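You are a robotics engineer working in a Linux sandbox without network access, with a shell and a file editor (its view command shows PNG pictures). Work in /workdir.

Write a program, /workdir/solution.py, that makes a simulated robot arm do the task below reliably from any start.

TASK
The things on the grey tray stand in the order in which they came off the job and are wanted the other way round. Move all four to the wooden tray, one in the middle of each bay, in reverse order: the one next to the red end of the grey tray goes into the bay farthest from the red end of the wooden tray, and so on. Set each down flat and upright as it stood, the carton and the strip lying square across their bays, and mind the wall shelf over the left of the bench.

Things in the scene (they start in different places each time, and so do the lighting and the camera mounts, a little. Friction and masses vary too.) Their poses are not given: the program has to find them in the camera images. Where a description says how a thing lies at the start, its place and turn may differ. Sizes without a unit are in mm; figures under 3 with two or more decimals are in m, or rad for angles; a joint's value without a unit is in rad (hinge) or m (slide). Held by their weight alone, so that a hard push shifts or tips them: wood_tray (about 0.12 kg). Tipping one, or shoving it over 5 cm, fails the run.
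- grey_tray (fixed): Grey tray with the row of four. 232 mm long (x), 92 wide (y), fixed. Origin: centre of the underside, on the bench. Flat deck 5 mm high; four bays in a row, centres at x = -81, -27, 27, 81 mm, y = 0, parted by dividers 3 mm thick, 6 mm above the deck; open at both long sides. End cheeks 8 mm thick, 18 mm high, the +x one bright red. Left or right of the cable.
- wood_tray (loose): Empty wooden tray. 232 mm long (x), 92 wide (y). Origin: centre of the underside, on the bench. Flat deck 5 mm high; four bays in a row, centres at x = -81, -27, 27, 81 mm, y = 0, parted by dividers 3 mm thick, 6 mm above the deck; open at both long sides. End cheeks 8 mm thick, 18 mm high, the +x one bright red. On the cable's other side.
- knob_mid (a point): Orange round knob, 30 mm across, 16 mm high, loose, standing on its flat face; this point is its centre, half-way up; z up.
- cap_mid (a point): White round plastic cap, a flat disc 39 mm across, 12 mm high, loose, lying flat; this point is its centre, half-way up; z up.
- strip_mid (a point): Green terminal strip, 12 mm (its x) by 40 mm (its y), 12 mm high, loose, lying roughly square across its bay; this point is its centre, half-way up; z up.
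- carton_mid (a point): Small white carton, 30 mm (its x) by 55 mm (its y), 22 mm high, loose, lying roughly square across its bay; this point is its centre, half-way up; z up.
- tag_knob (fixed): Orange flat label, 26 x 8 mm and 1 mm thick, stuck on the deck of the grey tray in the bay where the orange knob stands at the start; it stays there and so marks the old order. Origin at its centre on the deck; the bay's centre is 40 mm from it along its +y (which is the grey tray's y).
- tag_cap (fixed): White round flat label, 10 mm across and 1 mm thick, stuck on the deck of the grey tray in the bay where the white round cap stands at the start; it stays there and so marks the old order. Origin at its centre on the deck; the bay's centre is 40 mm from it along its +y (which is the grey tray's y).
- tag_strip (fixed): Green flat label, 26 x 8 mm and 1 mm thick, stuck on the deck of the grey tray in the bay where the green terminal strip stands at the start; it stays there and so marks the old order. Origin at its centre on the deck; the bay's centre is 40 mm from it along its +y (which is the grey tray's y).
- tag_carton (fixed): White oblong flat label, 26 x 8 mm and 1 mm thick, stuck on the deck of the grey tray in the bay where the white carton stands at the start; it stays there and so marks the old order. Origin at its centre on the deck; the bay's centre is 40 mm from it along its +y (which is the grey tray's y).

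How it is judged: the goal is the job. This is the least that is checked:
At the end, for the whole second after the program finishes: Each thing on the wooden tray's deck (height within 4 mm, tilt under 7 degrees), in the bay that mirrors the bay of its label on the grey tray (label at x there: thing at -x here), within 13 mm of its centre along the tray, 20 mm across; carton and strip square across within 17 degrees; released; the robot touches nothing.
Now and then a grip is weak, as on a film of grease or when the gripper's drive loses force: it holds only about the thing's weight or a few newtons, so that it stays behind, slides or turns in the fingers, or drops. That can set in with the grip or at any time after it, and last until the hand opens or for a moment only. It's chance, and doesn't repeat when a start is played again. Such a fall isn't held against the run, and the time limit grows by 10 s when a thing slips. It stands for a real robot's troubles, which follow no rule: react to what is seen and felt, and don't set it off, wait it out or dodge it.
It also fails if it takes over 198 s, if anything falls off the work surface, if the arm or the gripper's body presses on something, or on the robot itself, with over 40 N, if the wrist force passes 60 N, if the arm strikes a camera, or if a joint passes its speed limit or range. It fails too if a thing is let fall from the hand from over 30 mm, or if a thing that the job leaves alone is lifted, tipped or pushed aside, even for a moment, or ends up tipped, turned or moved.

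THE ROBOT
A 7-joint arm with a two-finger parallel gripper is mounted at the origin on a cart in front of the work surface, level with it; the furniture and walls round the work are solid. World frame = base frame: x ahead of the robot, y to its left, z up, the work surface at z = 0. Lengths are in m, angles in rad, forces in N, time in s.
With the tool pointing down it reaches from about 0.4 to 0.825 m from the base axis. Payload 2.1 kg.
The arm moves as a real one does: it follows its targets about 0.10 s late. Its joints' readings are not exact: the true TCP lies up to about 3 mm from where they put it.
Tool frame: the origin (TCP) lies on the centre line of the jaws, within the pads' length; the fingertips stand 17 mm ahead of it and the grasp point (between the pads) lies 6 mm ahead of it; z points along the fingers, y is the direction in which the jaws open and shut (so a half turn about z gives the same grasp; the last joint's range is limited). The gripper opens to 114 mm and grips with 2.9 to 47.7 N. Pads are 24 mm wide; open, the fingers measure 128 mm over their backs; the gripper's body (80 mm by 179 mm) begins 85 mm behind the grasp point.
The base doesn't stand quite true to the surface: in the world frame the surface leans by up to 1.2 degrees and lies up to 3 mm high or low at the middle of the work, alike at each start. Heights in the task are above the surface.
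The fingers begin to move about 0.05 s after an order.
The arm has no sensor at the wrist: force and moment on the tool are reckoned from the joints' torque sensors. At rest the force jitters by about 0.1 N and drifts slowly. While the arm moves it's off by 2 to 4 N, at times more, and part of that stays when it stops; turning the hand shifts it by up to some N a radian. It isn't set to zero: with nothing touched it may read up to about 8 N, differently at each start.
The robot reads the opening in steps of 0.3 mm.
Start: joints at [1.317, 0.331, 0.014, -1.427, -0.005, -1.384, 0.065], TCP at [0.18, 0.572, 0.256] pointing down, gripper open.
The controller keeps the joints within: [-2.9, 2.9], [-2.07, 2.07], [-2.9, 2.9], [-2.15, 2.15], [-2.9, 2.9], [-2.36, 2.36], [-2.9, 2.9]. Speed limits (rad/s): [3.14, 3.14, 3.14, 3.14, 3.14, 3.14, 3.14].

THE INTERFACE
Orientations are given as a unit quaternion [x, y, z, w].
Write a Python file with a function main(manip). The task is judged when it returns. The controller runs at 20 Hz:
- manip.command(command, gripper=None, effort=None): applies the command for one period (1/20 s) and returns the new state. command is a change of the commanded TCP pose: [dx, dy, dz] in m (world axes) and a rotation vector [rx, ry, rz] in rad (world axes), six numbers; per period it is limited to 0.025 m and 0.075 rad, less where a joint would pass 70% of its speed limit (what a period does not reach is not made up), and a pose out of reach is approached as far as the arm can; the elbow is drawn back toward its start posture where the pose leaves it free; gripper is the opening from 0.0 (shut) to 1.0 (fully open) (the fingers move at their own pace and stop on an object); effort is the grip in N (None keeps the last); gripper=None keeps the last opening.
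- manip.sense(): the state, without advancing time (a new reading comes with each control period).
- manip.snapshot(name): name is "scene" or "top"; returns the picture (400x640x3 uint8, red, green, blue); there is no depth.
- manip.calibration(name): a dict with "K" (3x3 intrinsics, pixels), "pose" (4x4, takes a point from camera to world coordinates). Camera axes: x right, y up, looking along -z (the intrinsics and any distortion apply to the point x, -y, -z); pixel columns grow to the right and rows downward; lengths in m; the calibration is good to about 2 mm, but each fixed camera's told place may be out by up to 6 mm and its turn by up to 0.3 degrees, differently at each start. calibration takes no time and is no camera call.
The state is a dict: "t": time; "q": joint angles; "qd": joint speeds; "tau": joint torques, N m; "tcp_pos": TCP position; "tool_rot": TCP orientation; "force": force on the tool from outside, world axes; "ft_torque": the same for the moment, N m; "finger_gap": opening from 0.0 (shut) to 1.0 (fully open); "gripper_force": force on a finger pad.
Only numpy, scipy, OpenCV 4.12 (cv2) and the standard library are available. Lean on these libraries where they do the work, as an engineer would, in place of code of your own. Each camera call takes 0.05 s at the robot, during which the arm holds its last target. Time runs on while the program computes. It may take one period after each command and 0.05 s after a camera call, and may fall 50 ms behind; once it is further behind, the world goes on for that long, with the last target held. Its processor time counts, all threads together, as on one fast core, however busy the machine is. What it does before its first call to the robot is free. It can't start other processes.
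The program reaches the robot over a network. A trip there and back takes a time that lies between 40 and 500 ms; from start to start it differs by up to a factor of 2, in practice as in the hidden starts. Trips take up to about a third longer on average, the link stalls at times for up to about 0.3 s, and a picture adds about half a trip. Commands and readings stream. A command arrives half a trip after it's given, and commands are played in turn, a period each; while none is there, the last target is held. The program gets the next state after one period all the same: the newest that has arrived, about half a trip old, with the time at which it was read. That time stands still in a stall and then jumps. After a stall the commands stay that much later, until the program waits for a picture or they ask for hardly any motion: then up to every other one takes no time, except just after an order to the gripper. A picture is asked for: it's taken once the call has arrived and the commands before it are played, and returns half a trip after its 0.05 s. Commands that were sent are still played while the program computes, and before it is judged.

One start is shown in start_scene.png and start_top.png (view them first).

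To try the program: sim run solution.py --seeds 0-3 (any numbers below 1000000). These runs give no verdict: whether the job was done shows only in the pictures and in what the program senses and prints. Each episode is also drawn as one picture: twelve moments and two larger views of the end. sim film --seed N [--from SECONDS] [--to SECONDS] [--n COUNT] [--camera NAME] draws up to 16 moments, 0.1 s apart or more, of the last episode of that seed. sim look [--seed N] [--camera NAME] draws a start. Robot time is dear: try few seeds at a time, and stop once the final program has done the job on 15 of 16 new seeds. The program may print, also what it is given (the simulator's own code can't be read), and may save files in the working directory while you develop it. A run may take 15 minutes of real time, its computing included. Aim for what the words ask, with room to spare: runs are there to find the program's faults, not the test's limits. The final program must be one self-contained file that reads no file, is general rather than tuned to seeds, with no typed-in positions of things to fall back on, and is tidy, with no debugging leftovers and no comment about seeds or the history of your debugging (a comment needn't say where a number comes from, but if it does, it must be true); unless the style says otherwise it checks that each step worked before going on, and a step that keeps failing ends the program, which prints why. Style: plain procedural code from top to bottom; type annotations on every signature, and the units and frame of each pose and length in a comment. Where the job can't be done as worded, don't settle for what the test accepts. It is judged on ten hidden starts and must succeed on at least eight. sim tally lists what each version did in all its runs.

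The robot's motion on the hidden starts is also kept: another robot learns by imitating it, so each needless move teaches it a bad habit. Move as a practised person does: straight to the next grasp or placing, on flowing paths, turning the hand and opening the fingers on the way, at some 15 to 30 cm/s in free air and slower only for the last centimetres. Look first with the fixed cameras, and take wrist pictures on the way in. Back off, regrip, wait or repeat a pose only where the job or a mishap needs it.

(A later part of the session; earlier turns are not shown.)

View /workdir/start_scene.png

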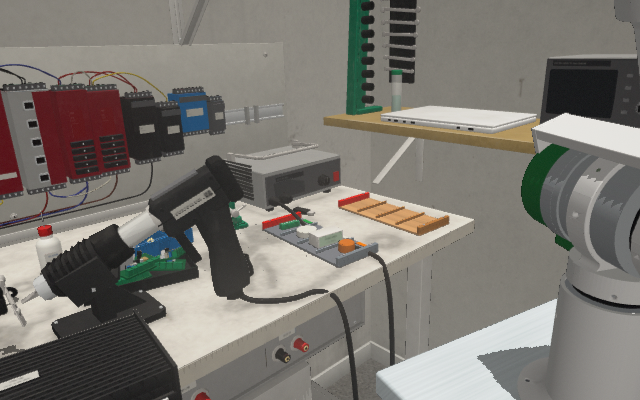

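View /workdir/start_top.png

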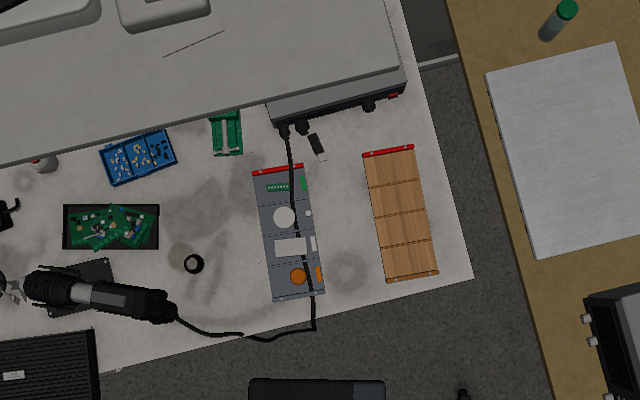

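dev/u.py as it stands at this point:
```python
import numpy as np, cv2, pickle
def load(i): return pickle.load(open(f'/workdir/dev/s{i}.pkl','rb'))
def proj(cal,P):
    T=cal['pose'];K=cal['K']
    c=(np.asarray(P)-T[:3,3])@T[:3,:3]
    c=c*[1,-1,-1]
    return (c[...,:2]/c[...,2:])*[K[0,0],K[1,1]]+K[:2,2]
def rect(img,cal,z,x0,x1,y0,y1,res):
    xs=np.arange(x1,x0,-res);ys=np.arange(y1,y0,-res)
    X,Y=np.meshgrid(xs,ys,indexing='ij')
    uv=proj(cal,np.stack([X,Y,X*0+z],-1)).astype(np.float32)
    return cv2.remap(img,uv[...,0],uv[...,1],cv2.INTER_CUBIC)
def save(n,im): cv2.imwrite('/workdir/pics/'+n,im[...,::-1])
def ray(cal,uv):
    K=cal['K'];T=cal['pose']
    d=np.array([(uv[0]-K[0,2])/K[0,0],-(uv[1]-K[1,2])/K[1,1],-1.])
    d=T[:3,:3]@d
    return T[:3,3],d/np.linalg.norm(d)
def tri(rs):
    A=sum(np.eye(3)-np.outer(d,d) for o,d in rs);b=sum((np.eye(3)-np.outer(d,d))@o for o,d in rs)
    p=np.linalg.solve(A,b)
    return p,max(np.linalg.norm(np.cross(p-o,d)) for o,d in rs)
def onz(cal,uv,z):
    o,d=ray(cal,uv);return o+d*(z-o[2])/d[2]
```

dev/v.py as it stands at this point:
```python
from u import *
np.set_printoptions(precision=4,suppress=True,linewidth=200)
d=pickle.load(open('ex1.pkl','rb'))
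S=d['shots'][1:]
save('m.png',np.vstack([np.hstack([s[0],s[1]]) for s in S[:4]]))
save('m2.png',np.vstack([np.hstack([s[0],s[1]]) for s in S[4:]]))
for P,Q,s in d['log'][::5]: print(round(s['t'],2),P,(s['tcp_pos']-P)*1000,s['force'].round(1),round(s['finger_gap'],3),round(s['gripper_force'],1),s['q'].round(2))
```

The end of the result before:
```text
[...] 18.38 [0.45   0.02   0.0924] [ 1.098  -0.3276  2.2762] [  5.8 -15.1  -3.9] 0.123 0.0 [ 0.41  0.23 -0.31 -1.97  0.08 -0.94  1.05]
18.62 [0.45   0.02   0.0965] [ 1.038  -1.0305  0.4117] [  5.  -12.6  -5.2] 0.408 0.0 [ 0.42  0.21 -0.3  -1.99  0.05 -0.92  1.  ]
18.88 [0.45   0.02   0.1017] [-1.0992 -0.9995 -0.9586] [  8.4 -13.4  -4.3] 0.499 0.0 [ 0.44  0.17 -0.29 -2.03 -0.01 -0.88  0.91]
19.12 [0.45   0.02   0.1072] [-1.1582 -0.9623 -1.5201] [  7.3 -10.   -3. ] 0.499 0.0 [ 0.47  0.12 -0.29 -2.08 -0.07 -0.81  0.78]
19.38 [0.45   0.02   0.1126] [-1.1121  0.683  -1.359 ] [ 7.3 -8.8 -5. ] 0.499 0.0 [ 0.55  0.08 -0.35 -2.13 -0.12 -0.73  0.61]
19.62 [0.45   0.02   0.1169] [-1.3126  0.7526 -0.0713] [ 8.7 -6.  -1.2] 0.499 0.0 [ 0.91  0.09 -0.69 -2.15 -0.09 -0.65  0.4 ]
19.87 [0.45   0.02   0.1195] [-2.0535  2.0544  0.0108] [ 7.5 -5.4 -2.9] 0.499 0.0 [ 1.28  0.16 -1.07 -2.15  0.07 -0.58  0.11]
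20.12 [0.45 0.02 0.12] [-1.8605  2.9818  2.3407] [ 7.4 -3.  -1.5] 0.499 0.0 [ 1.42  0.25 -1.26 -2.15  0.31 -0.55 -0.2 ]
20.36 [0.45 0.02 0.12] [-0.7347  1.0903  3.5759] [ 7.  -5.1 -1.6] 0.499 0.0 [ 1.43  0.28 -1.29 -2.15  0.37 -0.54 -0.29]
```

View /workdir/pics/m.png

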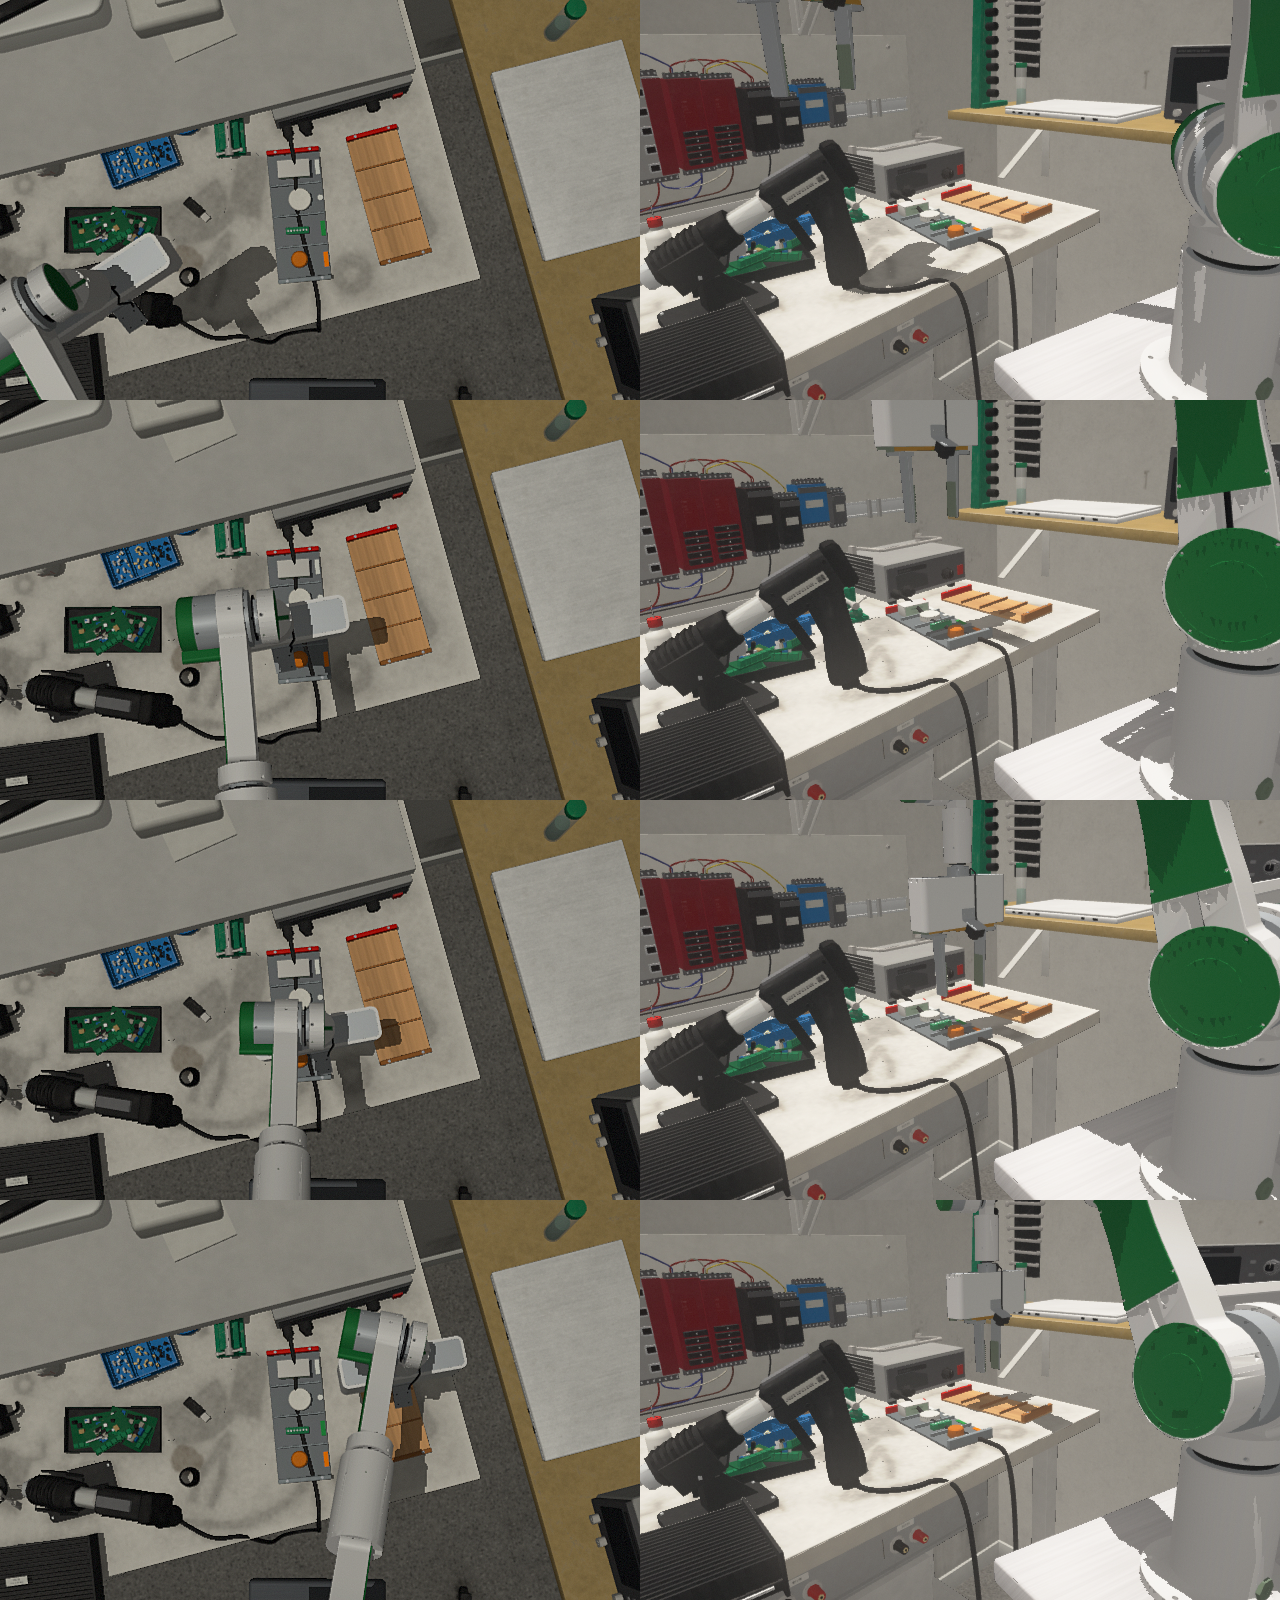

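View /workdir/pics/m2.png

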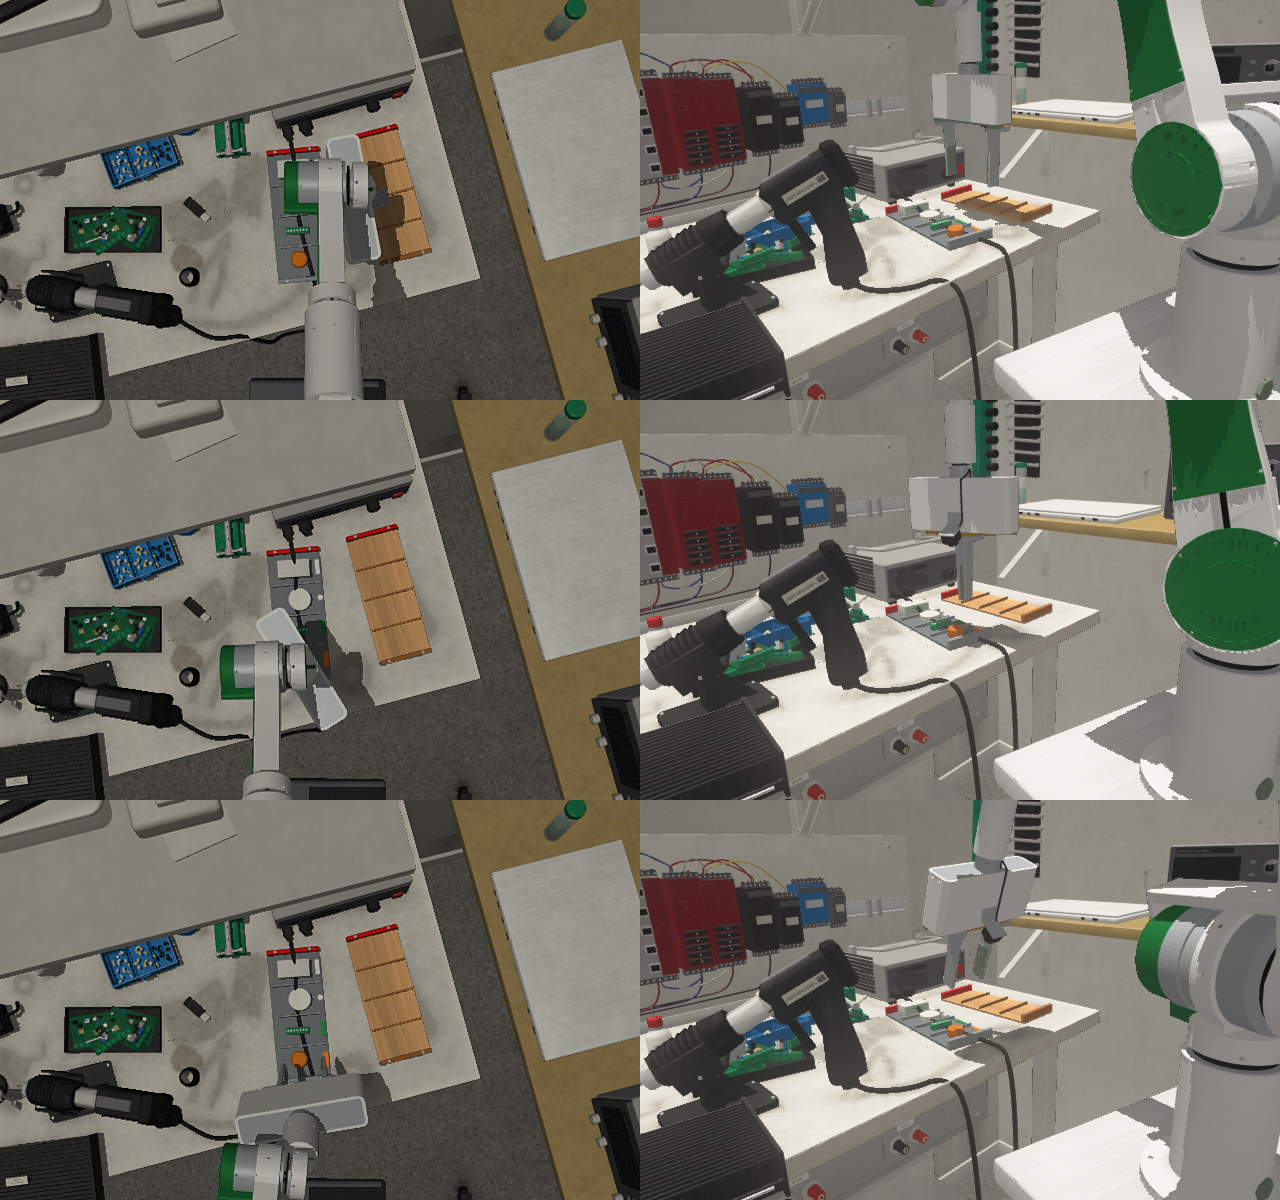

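```bash
cd /workdir/dev; cat > v.py <<'E'
from u import *
from scipy.spatial.transform import Rotation as R
from scipy.optimize import least_squares
np.set_printoptions(precision=4,suppress=True,linewidth=200)
d=pickle.load(open('ex1.pkl','rb'))
L=[s for _,_,s in d['log']][::3]
def fk(q,p,sg):
    T=np.eye(4);out=[]
    for i in range(7):
        A=np.eye(4);A[:3,3]=p[i];A[:3,:3]=R.from_euler('zy'[i%2],q[i]*sg[i]).as_matrix();T=T@A;out.append(T[:3,3].copy())
    return T,out
import itertools
for sg in itertools.product([1,-1],repeat=3):
    sg=[1,sg[0],1,sg[1],1,sg[2],1]
    e=[ (R.from_matrix(fk(s['q'],np.zeros((7,3)),sg)[0][:3,:3]).inv()*R.from_quat(s['tool_rot'])).as_quat(canonical=True) for s in L]
    if np.std(np.abs(e),0).max()<0.01: break
print(sg,e[0])
def P(x): return np.array([[0,0,0],[x[0],x[1],x[2]],[0,0,0],[x[3],x[4],x[5]],[x[9],0,0],[x[6],x[7],x[8]],[x[10],0,x[11]]])
r=least_squares(lambda x:np.concatenate([fk(s['q'],P(x),sg)[0][:3,3]-s['tcp_pos'] for s in L]),np.zeros(12)+.01);print(r.x,np.abs(r.fun).max())
for sh in d['shots']: print(sh[2]['tcp_pos'],np.array(fk(sh[2]['q'],P(r.x),sg)[1])[[3,5]].ravel())
rows=[]
for n,k in (('top',0),('scene',1)):
  ims=[]
  for j in (2,3,4,5,6,7):
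    sh=d['shots'][j];s=sh[2];Rm=R.from_quat(s['tool_rot']).as_matrix()
    W=lambda p:proj(d[n+'_cal'],np.array(p)@Rm.T+s['tcp_pos'])
    c=W([0,0,-0.09]).astype(int);f=4
    im=cv2.copyMakeBorder(sh[k],100,100,100,100,0)[c[1]+20:c[1]+180,c[0]+20:c[0]+180]
    im=cv2.resize(im,None,fx=f,fy=f,interpolation=cv2.INTER_CUBIC)
    g=s['finger_gap']*0.057
    for p in [[sx*.012,sy*(g+t),.017] for sx in(1,-1) for sy in (1,-1) for t in(0,.007)]+[[sx*.03,sy*.0895,z] for sx in(1,-1) for sy in (1,-1) for z in(-.079,-.17)]:
        cv2.circle(im,tuple(((W(p)-c+80+.5)*f-.5).astype(int)),2,(255,0,0),-1)
    ims.append(im)
  save(f'm_{n}.png',np.vstack([np.hstack(ims[:3]),np.hstack(ims[3:])]))
E
python3 v.py
```

View /workdir/pics/m_top.png

View /workdir/pics/m_scene.png

```text
[1, 1, 1, -1, 1, -1, 1] [-0. -0.  1.  0.]
[ 0.      0.0664  0.2136  0.     -0.0673  0.475  -0.     -0.0361  0.4515  0.      0.      0.3232] 5.551115123125783e-16
[0.1793 0.5723 0.251 ] [0.0405 0.1518 0.6619 0.18   0.5738 0.5742]
[0.4212 0.2501 0.2847] [0.0294 0.0334 0.6868 0.4196 0.2494 0.6078]
[0.5013 0.05   0.2247] [0.0676 0.0313 0.6831 0.4995 0.05   0.5478]
[ 0.5011 -0.      0.0944] [ 0.1253  0.0312  0.671   0.4994 -0.0001  0.4176]
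[ 0.6014 -0.1201  0.0945] [ 0.2173 -0.0133  0.6359  0.5996 -0.1201  0.4177]
[ 0.551  -0.05    0.0945] [ 0.168  -0.0214  0.6575  0.551  -0.0516  0.4176]
[0.4511 0.0199 0.0945] [0.0819 0.0383 0.6805 0.4504 0.0214 0.4177]
[0.4508 0.0199 0.1243] [-0.0384  0.0752  0.688   0.3236  0.0199  0.4214]
```

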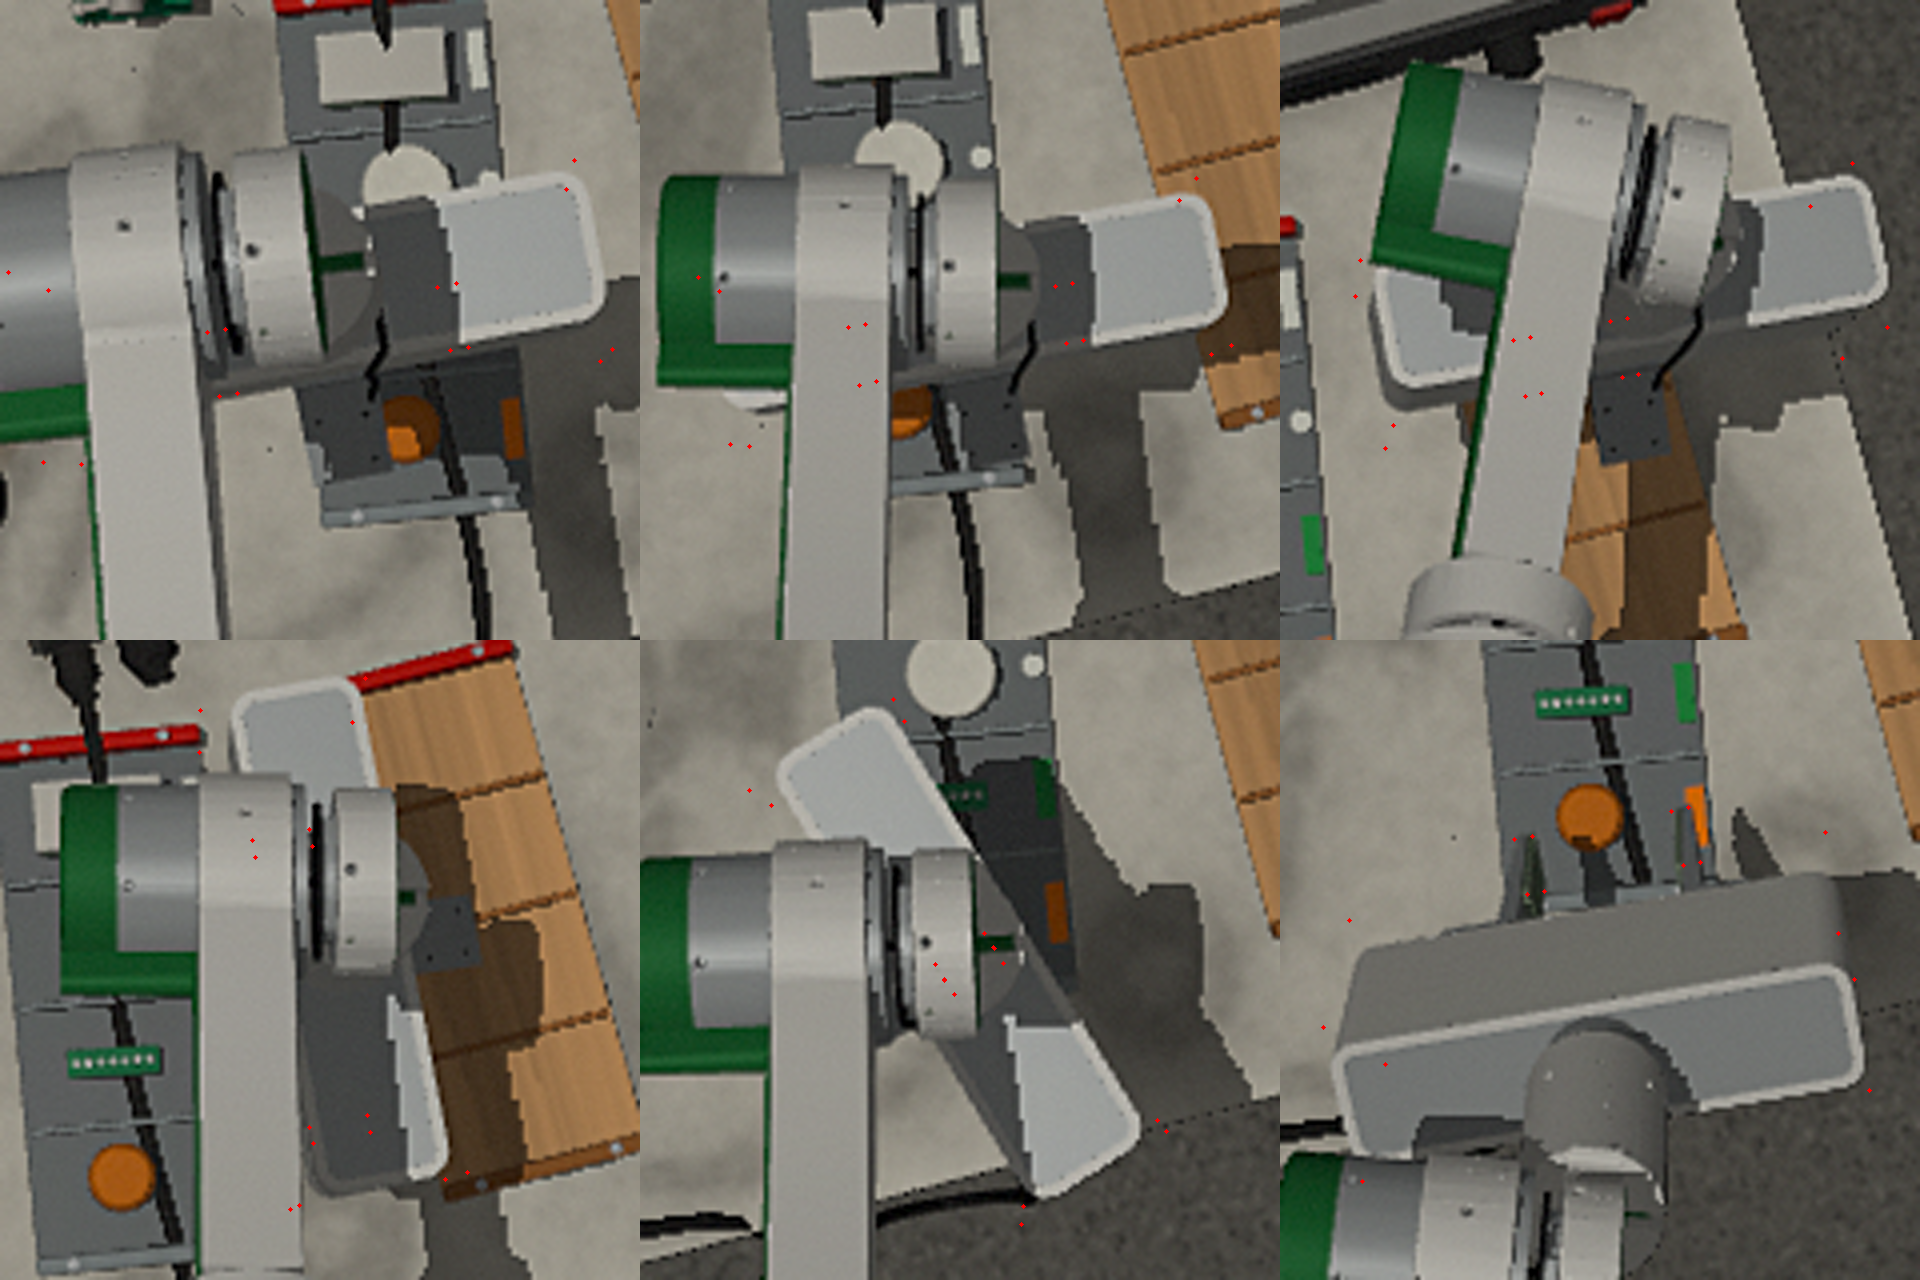

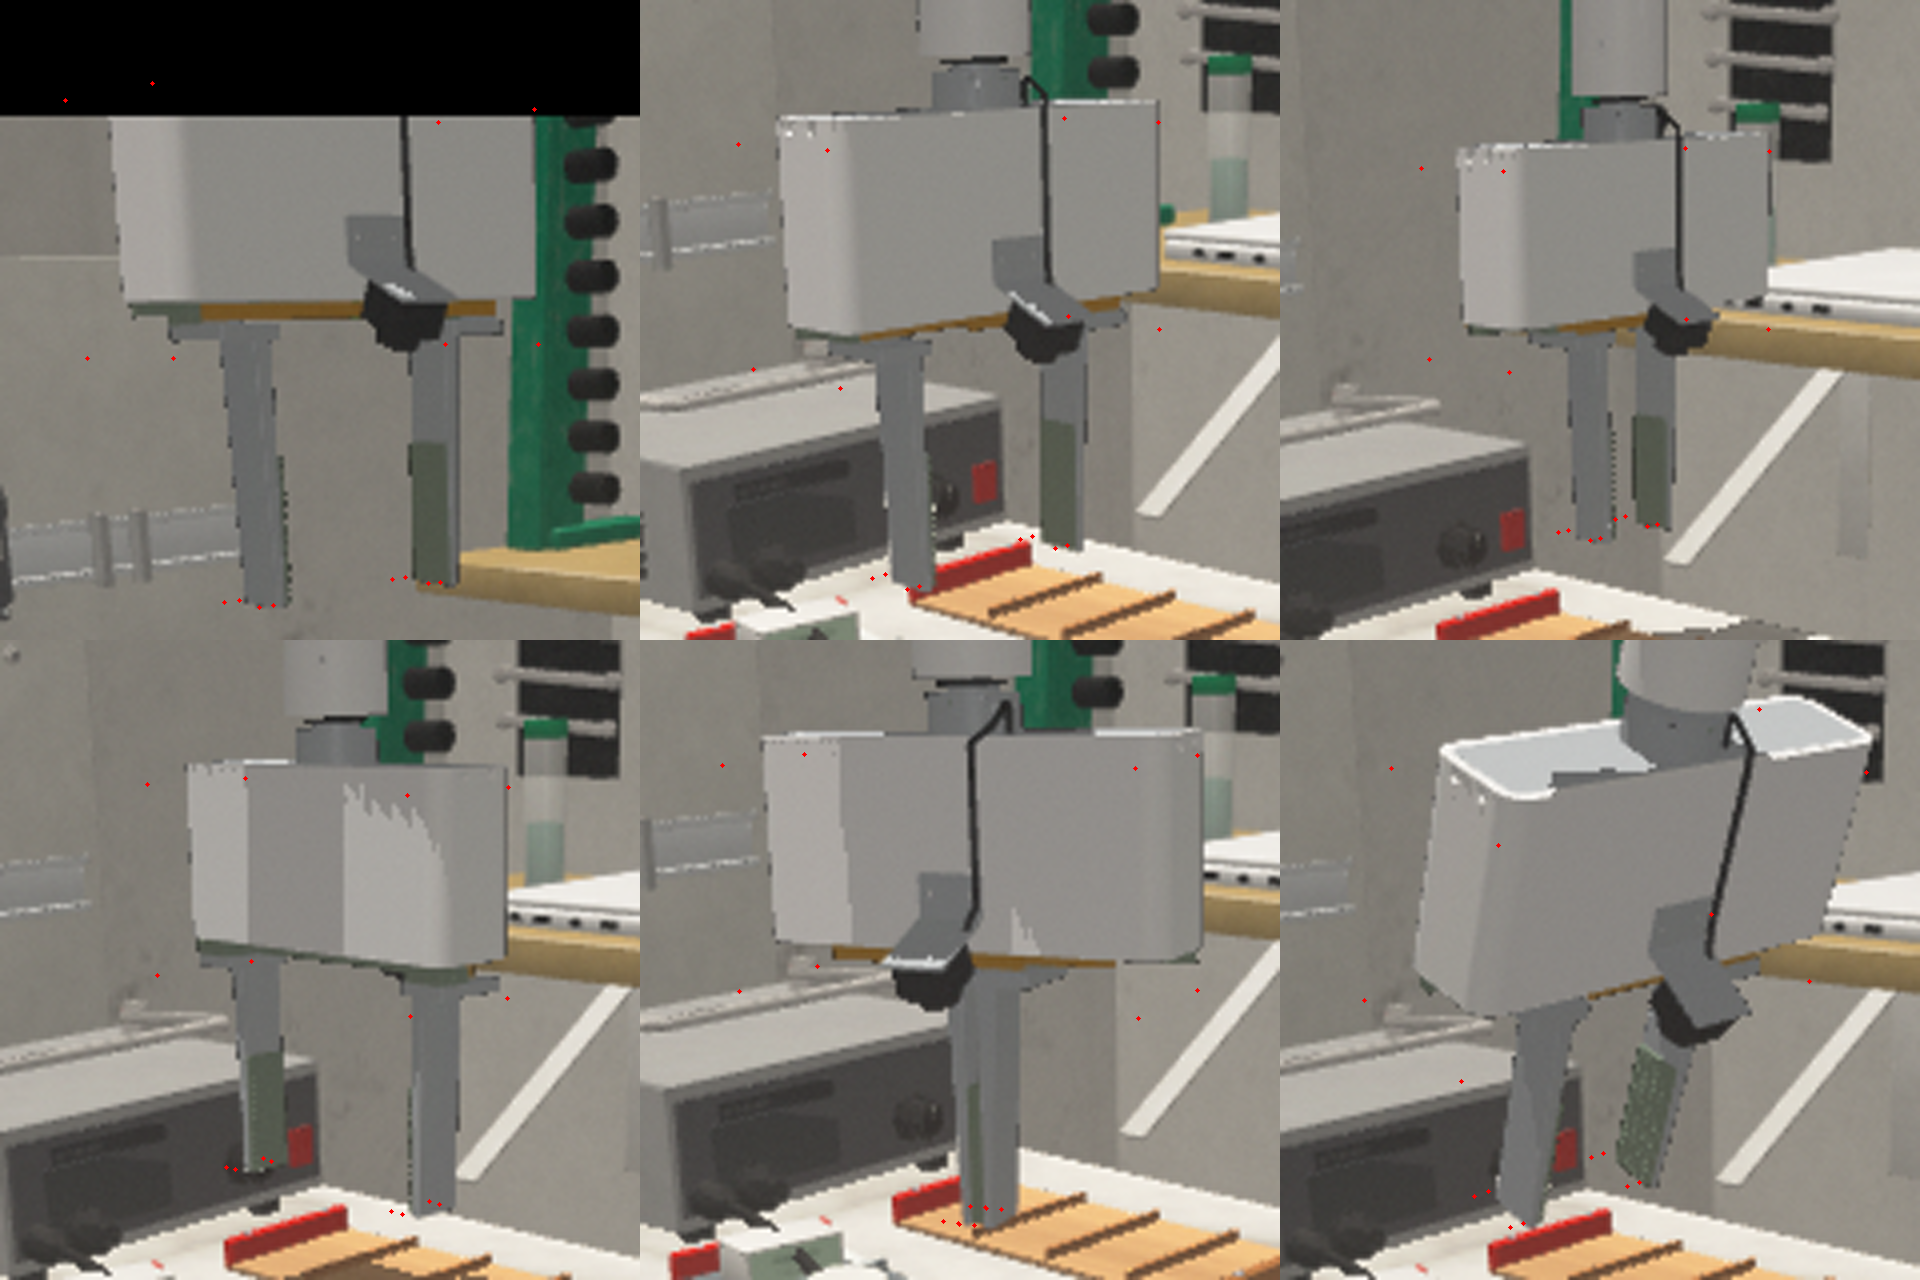

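```bash
cd /workdir/dev; cat > vis.py <<'E'
import cv2, numpy as np
from scipy.optimize import linear_sum_assignment
Array=np.ndarray
BAYS=np.array([-0.081,-0.027,0.027,0.081]);DECK=0.005
BENCH=np.array([0.,0.,0.])
THINGS={"knob":dict(size=(0.030,0.030,0.016),round=True,hue="orange"),
"cap":dict(size=(0.039,0.039,0.012),round=True,hue="white"),
"strip":dict(size=(0.012,0.040,0.012),round=False,hue="green"),
"carton":dict(size=(0.030,0.055,0.022),round=False,hue="white")}
def bench_z(xy): return BENCH[0]+xy[...,0]*BENCH[1]+xy[...,1]*BENCH[2]
def turn(v,yaw):
    c,s=np.cos(yaw),np.sin(yaw)
    return np.stack([c*v[...,0]-s*v[...,1],s*v[...,0]+c*v[...,1]],-1)
def project(cam,p):
    c=(p-cam['pose'][:3,3])@cam['pose'][:3,:3]*[1,-1,-1]
    return c[...,:2]/c[...,2:]*np.diag(cam['K'])[:2]+cam['K'][:2,2]
def unproject(cam,uv,h):
    d=np.c_[(uv-cam['K'][:2,2])/np.diag(cam['K'])[:2],np.ones(len(uv))]*[1,-1,-1]@cam['pose'][:3,:3].T
    o=cam['pose'][:3,3]
    k=(h+bench_z(o)-o[2])/(d[:,2]-d[:,:2]@BENCH[1:])
    return o[:2]+d[:,:2]*k[:,None]
def sample(m,uv):
    s=uv.shape[:-1];uv=uv.astype(np.float32).reshape(-1,s[-1],2)
    out=np.concatenate([cv2.remap(m,uv[i:i+30000],None,cv2.INTER_LINEAR) for i in range(0,len(uv),30000)])
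    return out.reshape(s+m.shape[2:])
def hues(img):
    r,g,b=cv2.split(cv2.GaussianBlur(img.astype(np.float32),(0,0),0.6)+12)
    return dict(red=(r-g)/(r+g),orange=(r-b)/(r+b),green=(g-r)/(g+r),white=np.log(b)/2,dark=-np.log(r+g+b)/2)
def slope(cam,m,soft):
    g=np.dstack([cv2.Sobel(m,cv2.CV_32F,1,0),-cv2.Sobel(m,cv2.CV_32F,0,1)])/8
    g=cv2.transform(g,cam['pose'][:2,:2])
    return g/(cv2.magnitude(g[...,0],g[...,1])+soft)[...,None]
def rect_outline(sx,sy,z,cx=0.,step=0.004):
    rows=[]
    for s in(1,-1):
        rows+=[(cx+s*sx/2,y,z,-s,0) for y in np.linspace(-sy/2+.002,sy/2-.002,max(3,int(sy/step)))]
        rows+=[(cx+x,s*sy/2,z,0,-s) for x in np.linspace(-sx/2+.002,sx/2-.002,max(3,int(sx/step)))]
    return np.array(rows)
def disc_outline(d,z):
    a=np.linspace(0,2*np.pi,32,endpoint=False)
    return np.c_[d/2*np.cos(a),d/2*np.sin(a),a*0+z,-np.cos(a),-np.sin(a)]
def scores(cam,parts,poses):
    tot=[]
    for field,o in parts:
        xy=poses[:,None,:2]+turn(o[:,:2],poses[:,2:])
        uv=project(cam,np.dstack([xy,bench_z(xy)+o[:,2]]))
        tot.append((sample(field,uv)*turn(o[:,3:],poses[:,2:])).sum(-1))
    return np.hstack(tot).mean(1)
def grid(pose,span,step):
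    ax=[np.arange(-round(a/b),round(a/b)+1)*b for a,b in zip(span,step)]
    g=np.stack(np.meshgrid(*ax),-1).reshape(-1,3)
    return pose+np.c_[turn(g[:,:2],pose[2]),g[:,2]]
def fit(cam,parts,pose,span,step):
    span,step=np.array(span),np.array(step)
    for _ in range(4):
        c=grid(pose,span,step);s=scores(cam,parts,c);pose=c[s.argmax()]
        step=step/2;span=np.minimum(span,2*step)
    return pose,s.max()
def find_trays(cam,img):
    h=hues(img);F={k:slope(cam,h[k],0.03) for k in('red','orange','dark')}
    mask=cv2.morphologyEx((h['red']>0.36).astype(np.uint8),cv2.MORPH_CLOSE,np.ones((9,9)))
    n,lab=cv2.connectedComponents(mask);out=[]
    for k in range(1,n):
        xy=unproject(cam,np.argwhere(lab==k)[:,::-1].astype(float),0.018)
        c,(a,b),ang=cv2.minAreaRect(xy.astype(np.float32))
        if not(0.07<max(a,b)<0.11 and min(a,b)<0.02): continue
        yaw=np.radians(ang)+(np.pi/2 if a>b else 0)
        sides=rect_outline(0.21,0.092,DECK,step=0.008);sides=sides[sides[:,3]==0]
        best=[]
        for y0 in(yaw,yaw+np.pi):
            p=np.r_[c-turn(np.array([0.112,0]),y0),y0]
            deck=p[:2]+turn(grid(np.zeros(3),(0.1,0.035,0),(0.01,0.007,1))[:,:2],y0)
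            warm=np.median(sample(h['orange'],project(cam,np.c_[deck,bench_z(deck)+DECK])))
            # pivot about the cheek
            parts=[(F['red'],rect_outline(0.008,0.092,0.017)),(F['orange' if warm>0.2 else 'dark'],sides-[0.112,0,0,0,0])]
            p,s=fit(cam,parts,np.r_[c,y0],(0.002,0.004,0.075),(0.002,0.002,0.015))
            best.append((s,warm,np.r_[p[:2]-turn(np.array([0.112,0]),p[2]),(p[2]+np.pi)%(2*np.pi)-np.pi]))
        out.append(max(best,key=lambda t:t[0])+(min(b[0] for b in best),))
    return sorted(out,key=lambda t:t[1])
def outline(name):
    t=THINGS[name];sx,sy,sz=t['size'];z=DECK+(sz if t['hue']=='white' else sz/2)
    return disc_outline(sx,z) if t['round'] else rect_outline(sx,sy,z)
def find_things(cam,img,grey):
    h=hues(img);F={k:slope(cam,h[k],0.015) for k in('orange','green','white')}
    res=[[fit(cam,[(F[t['hue']],outline(n))],np.r_[grey[:2]+turn(np.array([b,0]),grey[2]),grey[2]],(0.009,0.015,0 if t['round'] else 0.3),(0.003,0.003,0.1)) for b in BAYS] for n,t in THINGS.items()]
    S=np.array([[r[1] for r in row] for row in res]);_,c=linear_sum_assignment(-S)
    return {n:(c[i],)+res[i][c[i]] for i,n in enumerate(THINGS)},S
E
cat > v.py <<'E'
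from u import *
from vis import *
import time,sys
np.set_printoptions(precision=3,suppress=True,linewidth=200)
ims=[]
for i in range(int(sys.argv[1]),int(sys.argv[2])):
    d=load(i);cam=d['top_cal'];t0=time.process_time()
    T=find_trays(cam,d['top']);t1=time.process_time()
    th,S=find_things(cam,d['top'],T[0][2]);t2=time.process_time()
    g=T[0][2]
    print(i,[(round(t[0],2),round(float(t[1]),2),t[2],round(t[3],2)) for t in T].__repr__().replace('np.float64','').replace('array',''),round(t1-t0,2),round(t2-t1,2))
    print('    ',' '.join(f"{n}:{b} s{s:.2f}/{np.sort(S[k])[-2]:.2f} {(turn(p[:2]-g[:2],-g[2])-[BAYS[b],0]).round(4)*1000} {np.degrees(p[2]-g[2]):.0f}" for k,(n,(b,p,s)) in enumerate(th.items())))
    f=3;im=cv2.resize(d['top'],None,fx=f,fy=f,interpolation=cv2.INTER_CUBIC)
    def dr(o,p):
        xy=p[:2]+turn(o[:,:2],p[2])
        for uv in project(cam,np.c_[xy,o[:,2]]): cv2.circle(im,tuple(((uv+.5)*f-.5).round().astype(int)),1,(0,0,255),-1)
    for t in T:
        dr(rect_outline(.232,.092,.005,step=.01),t[2])
        for x in(-.054,0,.054): dr(rect_outline(0.0001,.092,.011,x,.01),t[2])
    for n,(b,p,s) in th.items(): dr(outline(n),p)
    ims.append(im[100*f:340*f,160*f:480*f])
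save('m.png',np.vstack([np.hstack(ims[i*2:i*2+2]) for i in range(3)]))
E
python3 v.py 0 12; python3 v.py 5 11 >/dev/null
```

View /workdir/pics/m.png

```text
0 [((0.75), -0.01, ([0.551, 0.031, 0.096]), (0.41)), ((0.83), 0.32, ([ 0.587, -0.125,  0.265]), (0.43))] 0.22 0.11
     knob:0 s0.95/0.24 [4.1 5.6] 0 cap:2 s0.86/0.42 [-0.7 -3.4] 0 strip:1 s0.89/0.22 [0.4 5.6] -1 carton:3 s0.85/0.41 [-0.7  2.2] -1
1 [((0.74), 0.01, ([ 0.57 , -0.06 ,  0.319]), (0.42)), ((0.83), 0.37, ([0.455, 0.176, 0.194]), (0.43))] 0.26 0.09
     knob:1 s0.95/0.30 [ 0.7 -2.6] 0 cap:0 s0.87/0.40 [-2.2  0.7] 0 strip:3 s0.88/0.30 [-2.7 -0.4] -6 carton:2 s0.88/0.59 [4.1 0.5] 4
2 [((0.71), 0.02, ([0.527, 0.011, 0.122]), (0.42)), ((0.83), 0.35, ([ 0.582, -0.125,  0.11 ]), (0.44))] 0.12 0.08
     knob:1 s0.95/0.28 [-0.4  3.8] 0 cap:3 s0.64/0.45 [4.5 4.5] 0 strip:0 s0.90/0.23 [0.4 2.6] -1 carton:2 s0.88/0.65 [1.2 5.5] 2
3 [((0.67), -0.0, ([ 0.583, -0.161,  0.237]), (0.44)), ((0.82), 0.31, ([0.462, 0.168, 0.14 ]), (0.44))] 0.07 0.1
     knob:0 s0.94/0.24 [-0.7  3. ] 0 cap:2 s0.78/0.45 [-3.   0.7] 0 strip:3 s0.88/0.21 [-0.9  2. ] -4 carton:1 s0.75/0.59 [1.5 1.1] -1
4 [((0.77), -0.01, ([0.508, 0.111, 0.116]), (0.47)), ((0.82), 0.27, ([ 0.53 , -0.077,  0.133]), (0.43))] 0.07 0.08
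     knob:3 s0.94/0.13 [0.8 6. ] 0 cap:2 s0.82/0.34 [2.2 6.4] 0 strip:1 s0.90/0.15 [1.1 2.9] -4 carton:0 s0.84/0.35 [ 3.8 -2.7] -2
5 [((0.74), 0.03, ([ 0.574, -0.18 ,  0.164]), (0.4)), ((0.8), 0.26, ([0.532, 0.019, 0.107]), (0.41))] 0.07 0.08
     knob:3 s0.94/0.21 [-1.5  3.8] 0 cap:2 s0.85/0.39 [-3.4 -1.5] 0 strip:0 s0.90/0.21 [ 3.4 -3.4] 3 carton:1 s0.83/0.49 [ 3.  -3.4] 4
6 [((0.72), -0.02, ([0.498, 0.11 , 0.191]), (0.42)), ((0.79), 0.22, ([ 0.549, -0.166,  0.18 ]), (0.45))] 0.07 0.08
     knob:0 s0.93/0.15 [-3.   5.3] 0 cap:1 s0.76/0.38 [-1.5  0. ] 0 strip:3 s0.87/0.21 [ 4.5 -1.9] -2 carton:2 s0.82/0.38 [ 3.5 -4.1] 4
7 [((0.78), -0.01, ([ 0.586, -0.157,  0.156]), (0.48)), ((0.8), 0.3, ([0.511, 0.01 , 0.294]), (0.39))] 0.06 0.07
     knob:2 s0.95/0.14 [-0.   4.5] 0 cap:0 s0.85/0.35 [-2.3 -6.4] 0 strip:3 s0.88/0.23 [-0.1 -7.1] -4 carton:1 s0.87/0.58 [ 3.  -0.4] 1
8 [((0.63), 0.03, ([0.515, 0.023, 0.278]), (0.36)), ((0.81), 0.26, ([ 0.588, -0.146,  0.185]), (0.43))] 0.06 0.08
     knob:0 s0.94/0.08 [-0.8 -1.1] 0 cap:1 s0.76/0.54 [-1.9 -4.1] 0 strip:2 s0.90/0.20 [0.3 2.6] -6 carton:3 s0.84/0.39 [2.3 6.4] -2
9 [((0.68), 0.02, ([ 0.586, -0.061,  0.275]), (0.42)), ((0.82), 0.31, ([0.477, 0.159, 0.308]), (0.4))] 0.06 0.08
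     knob:0 s0.94/0.23 [2.2 0.4] 0 cap:3 s0.81/0.52 [ 2.6 -0.7] 0 strip:1 s0.90/0.20 [-2.   5.1] -4 carton:2 s0.84/0.56 [2.3 2.9] 7
10 [((0.72), 0.03, ([ 0.522, -0.013,  0.137]), (0.45)), ((0.82), 0.34, ([ 0.554, -0.172,  0.293]), (0.43))] 0.07 0.08
     knob:2 s0.93/0.23 [-1.5  1.5] 0 cap:1 s0.82/0.38 [-2.2  4.1] 0 strip:3 s0.87/0.22 [-2.2 -3.4] 1 carton:0 s0.82/0.63 [ 1.9 -1.5] -1
11 [((0.76), -0.02, ([0.542, 0.035, 0.111]), (0.38)), ((0.83), 0.34, ([ 0.553, -0.15 ,  0.132]), (0.48))] 0.07 0.08
     knob:1 s0.95/0.29 [-1.5  4.9] 0 cap:3 s0.75/0.51 [-0.8 -4.1] 0 strip:2 s0.89/0.20 [ 2.7 -2.2] -4 carton:0 s0.89/0.50 [-1.5 -0.2] 6
```

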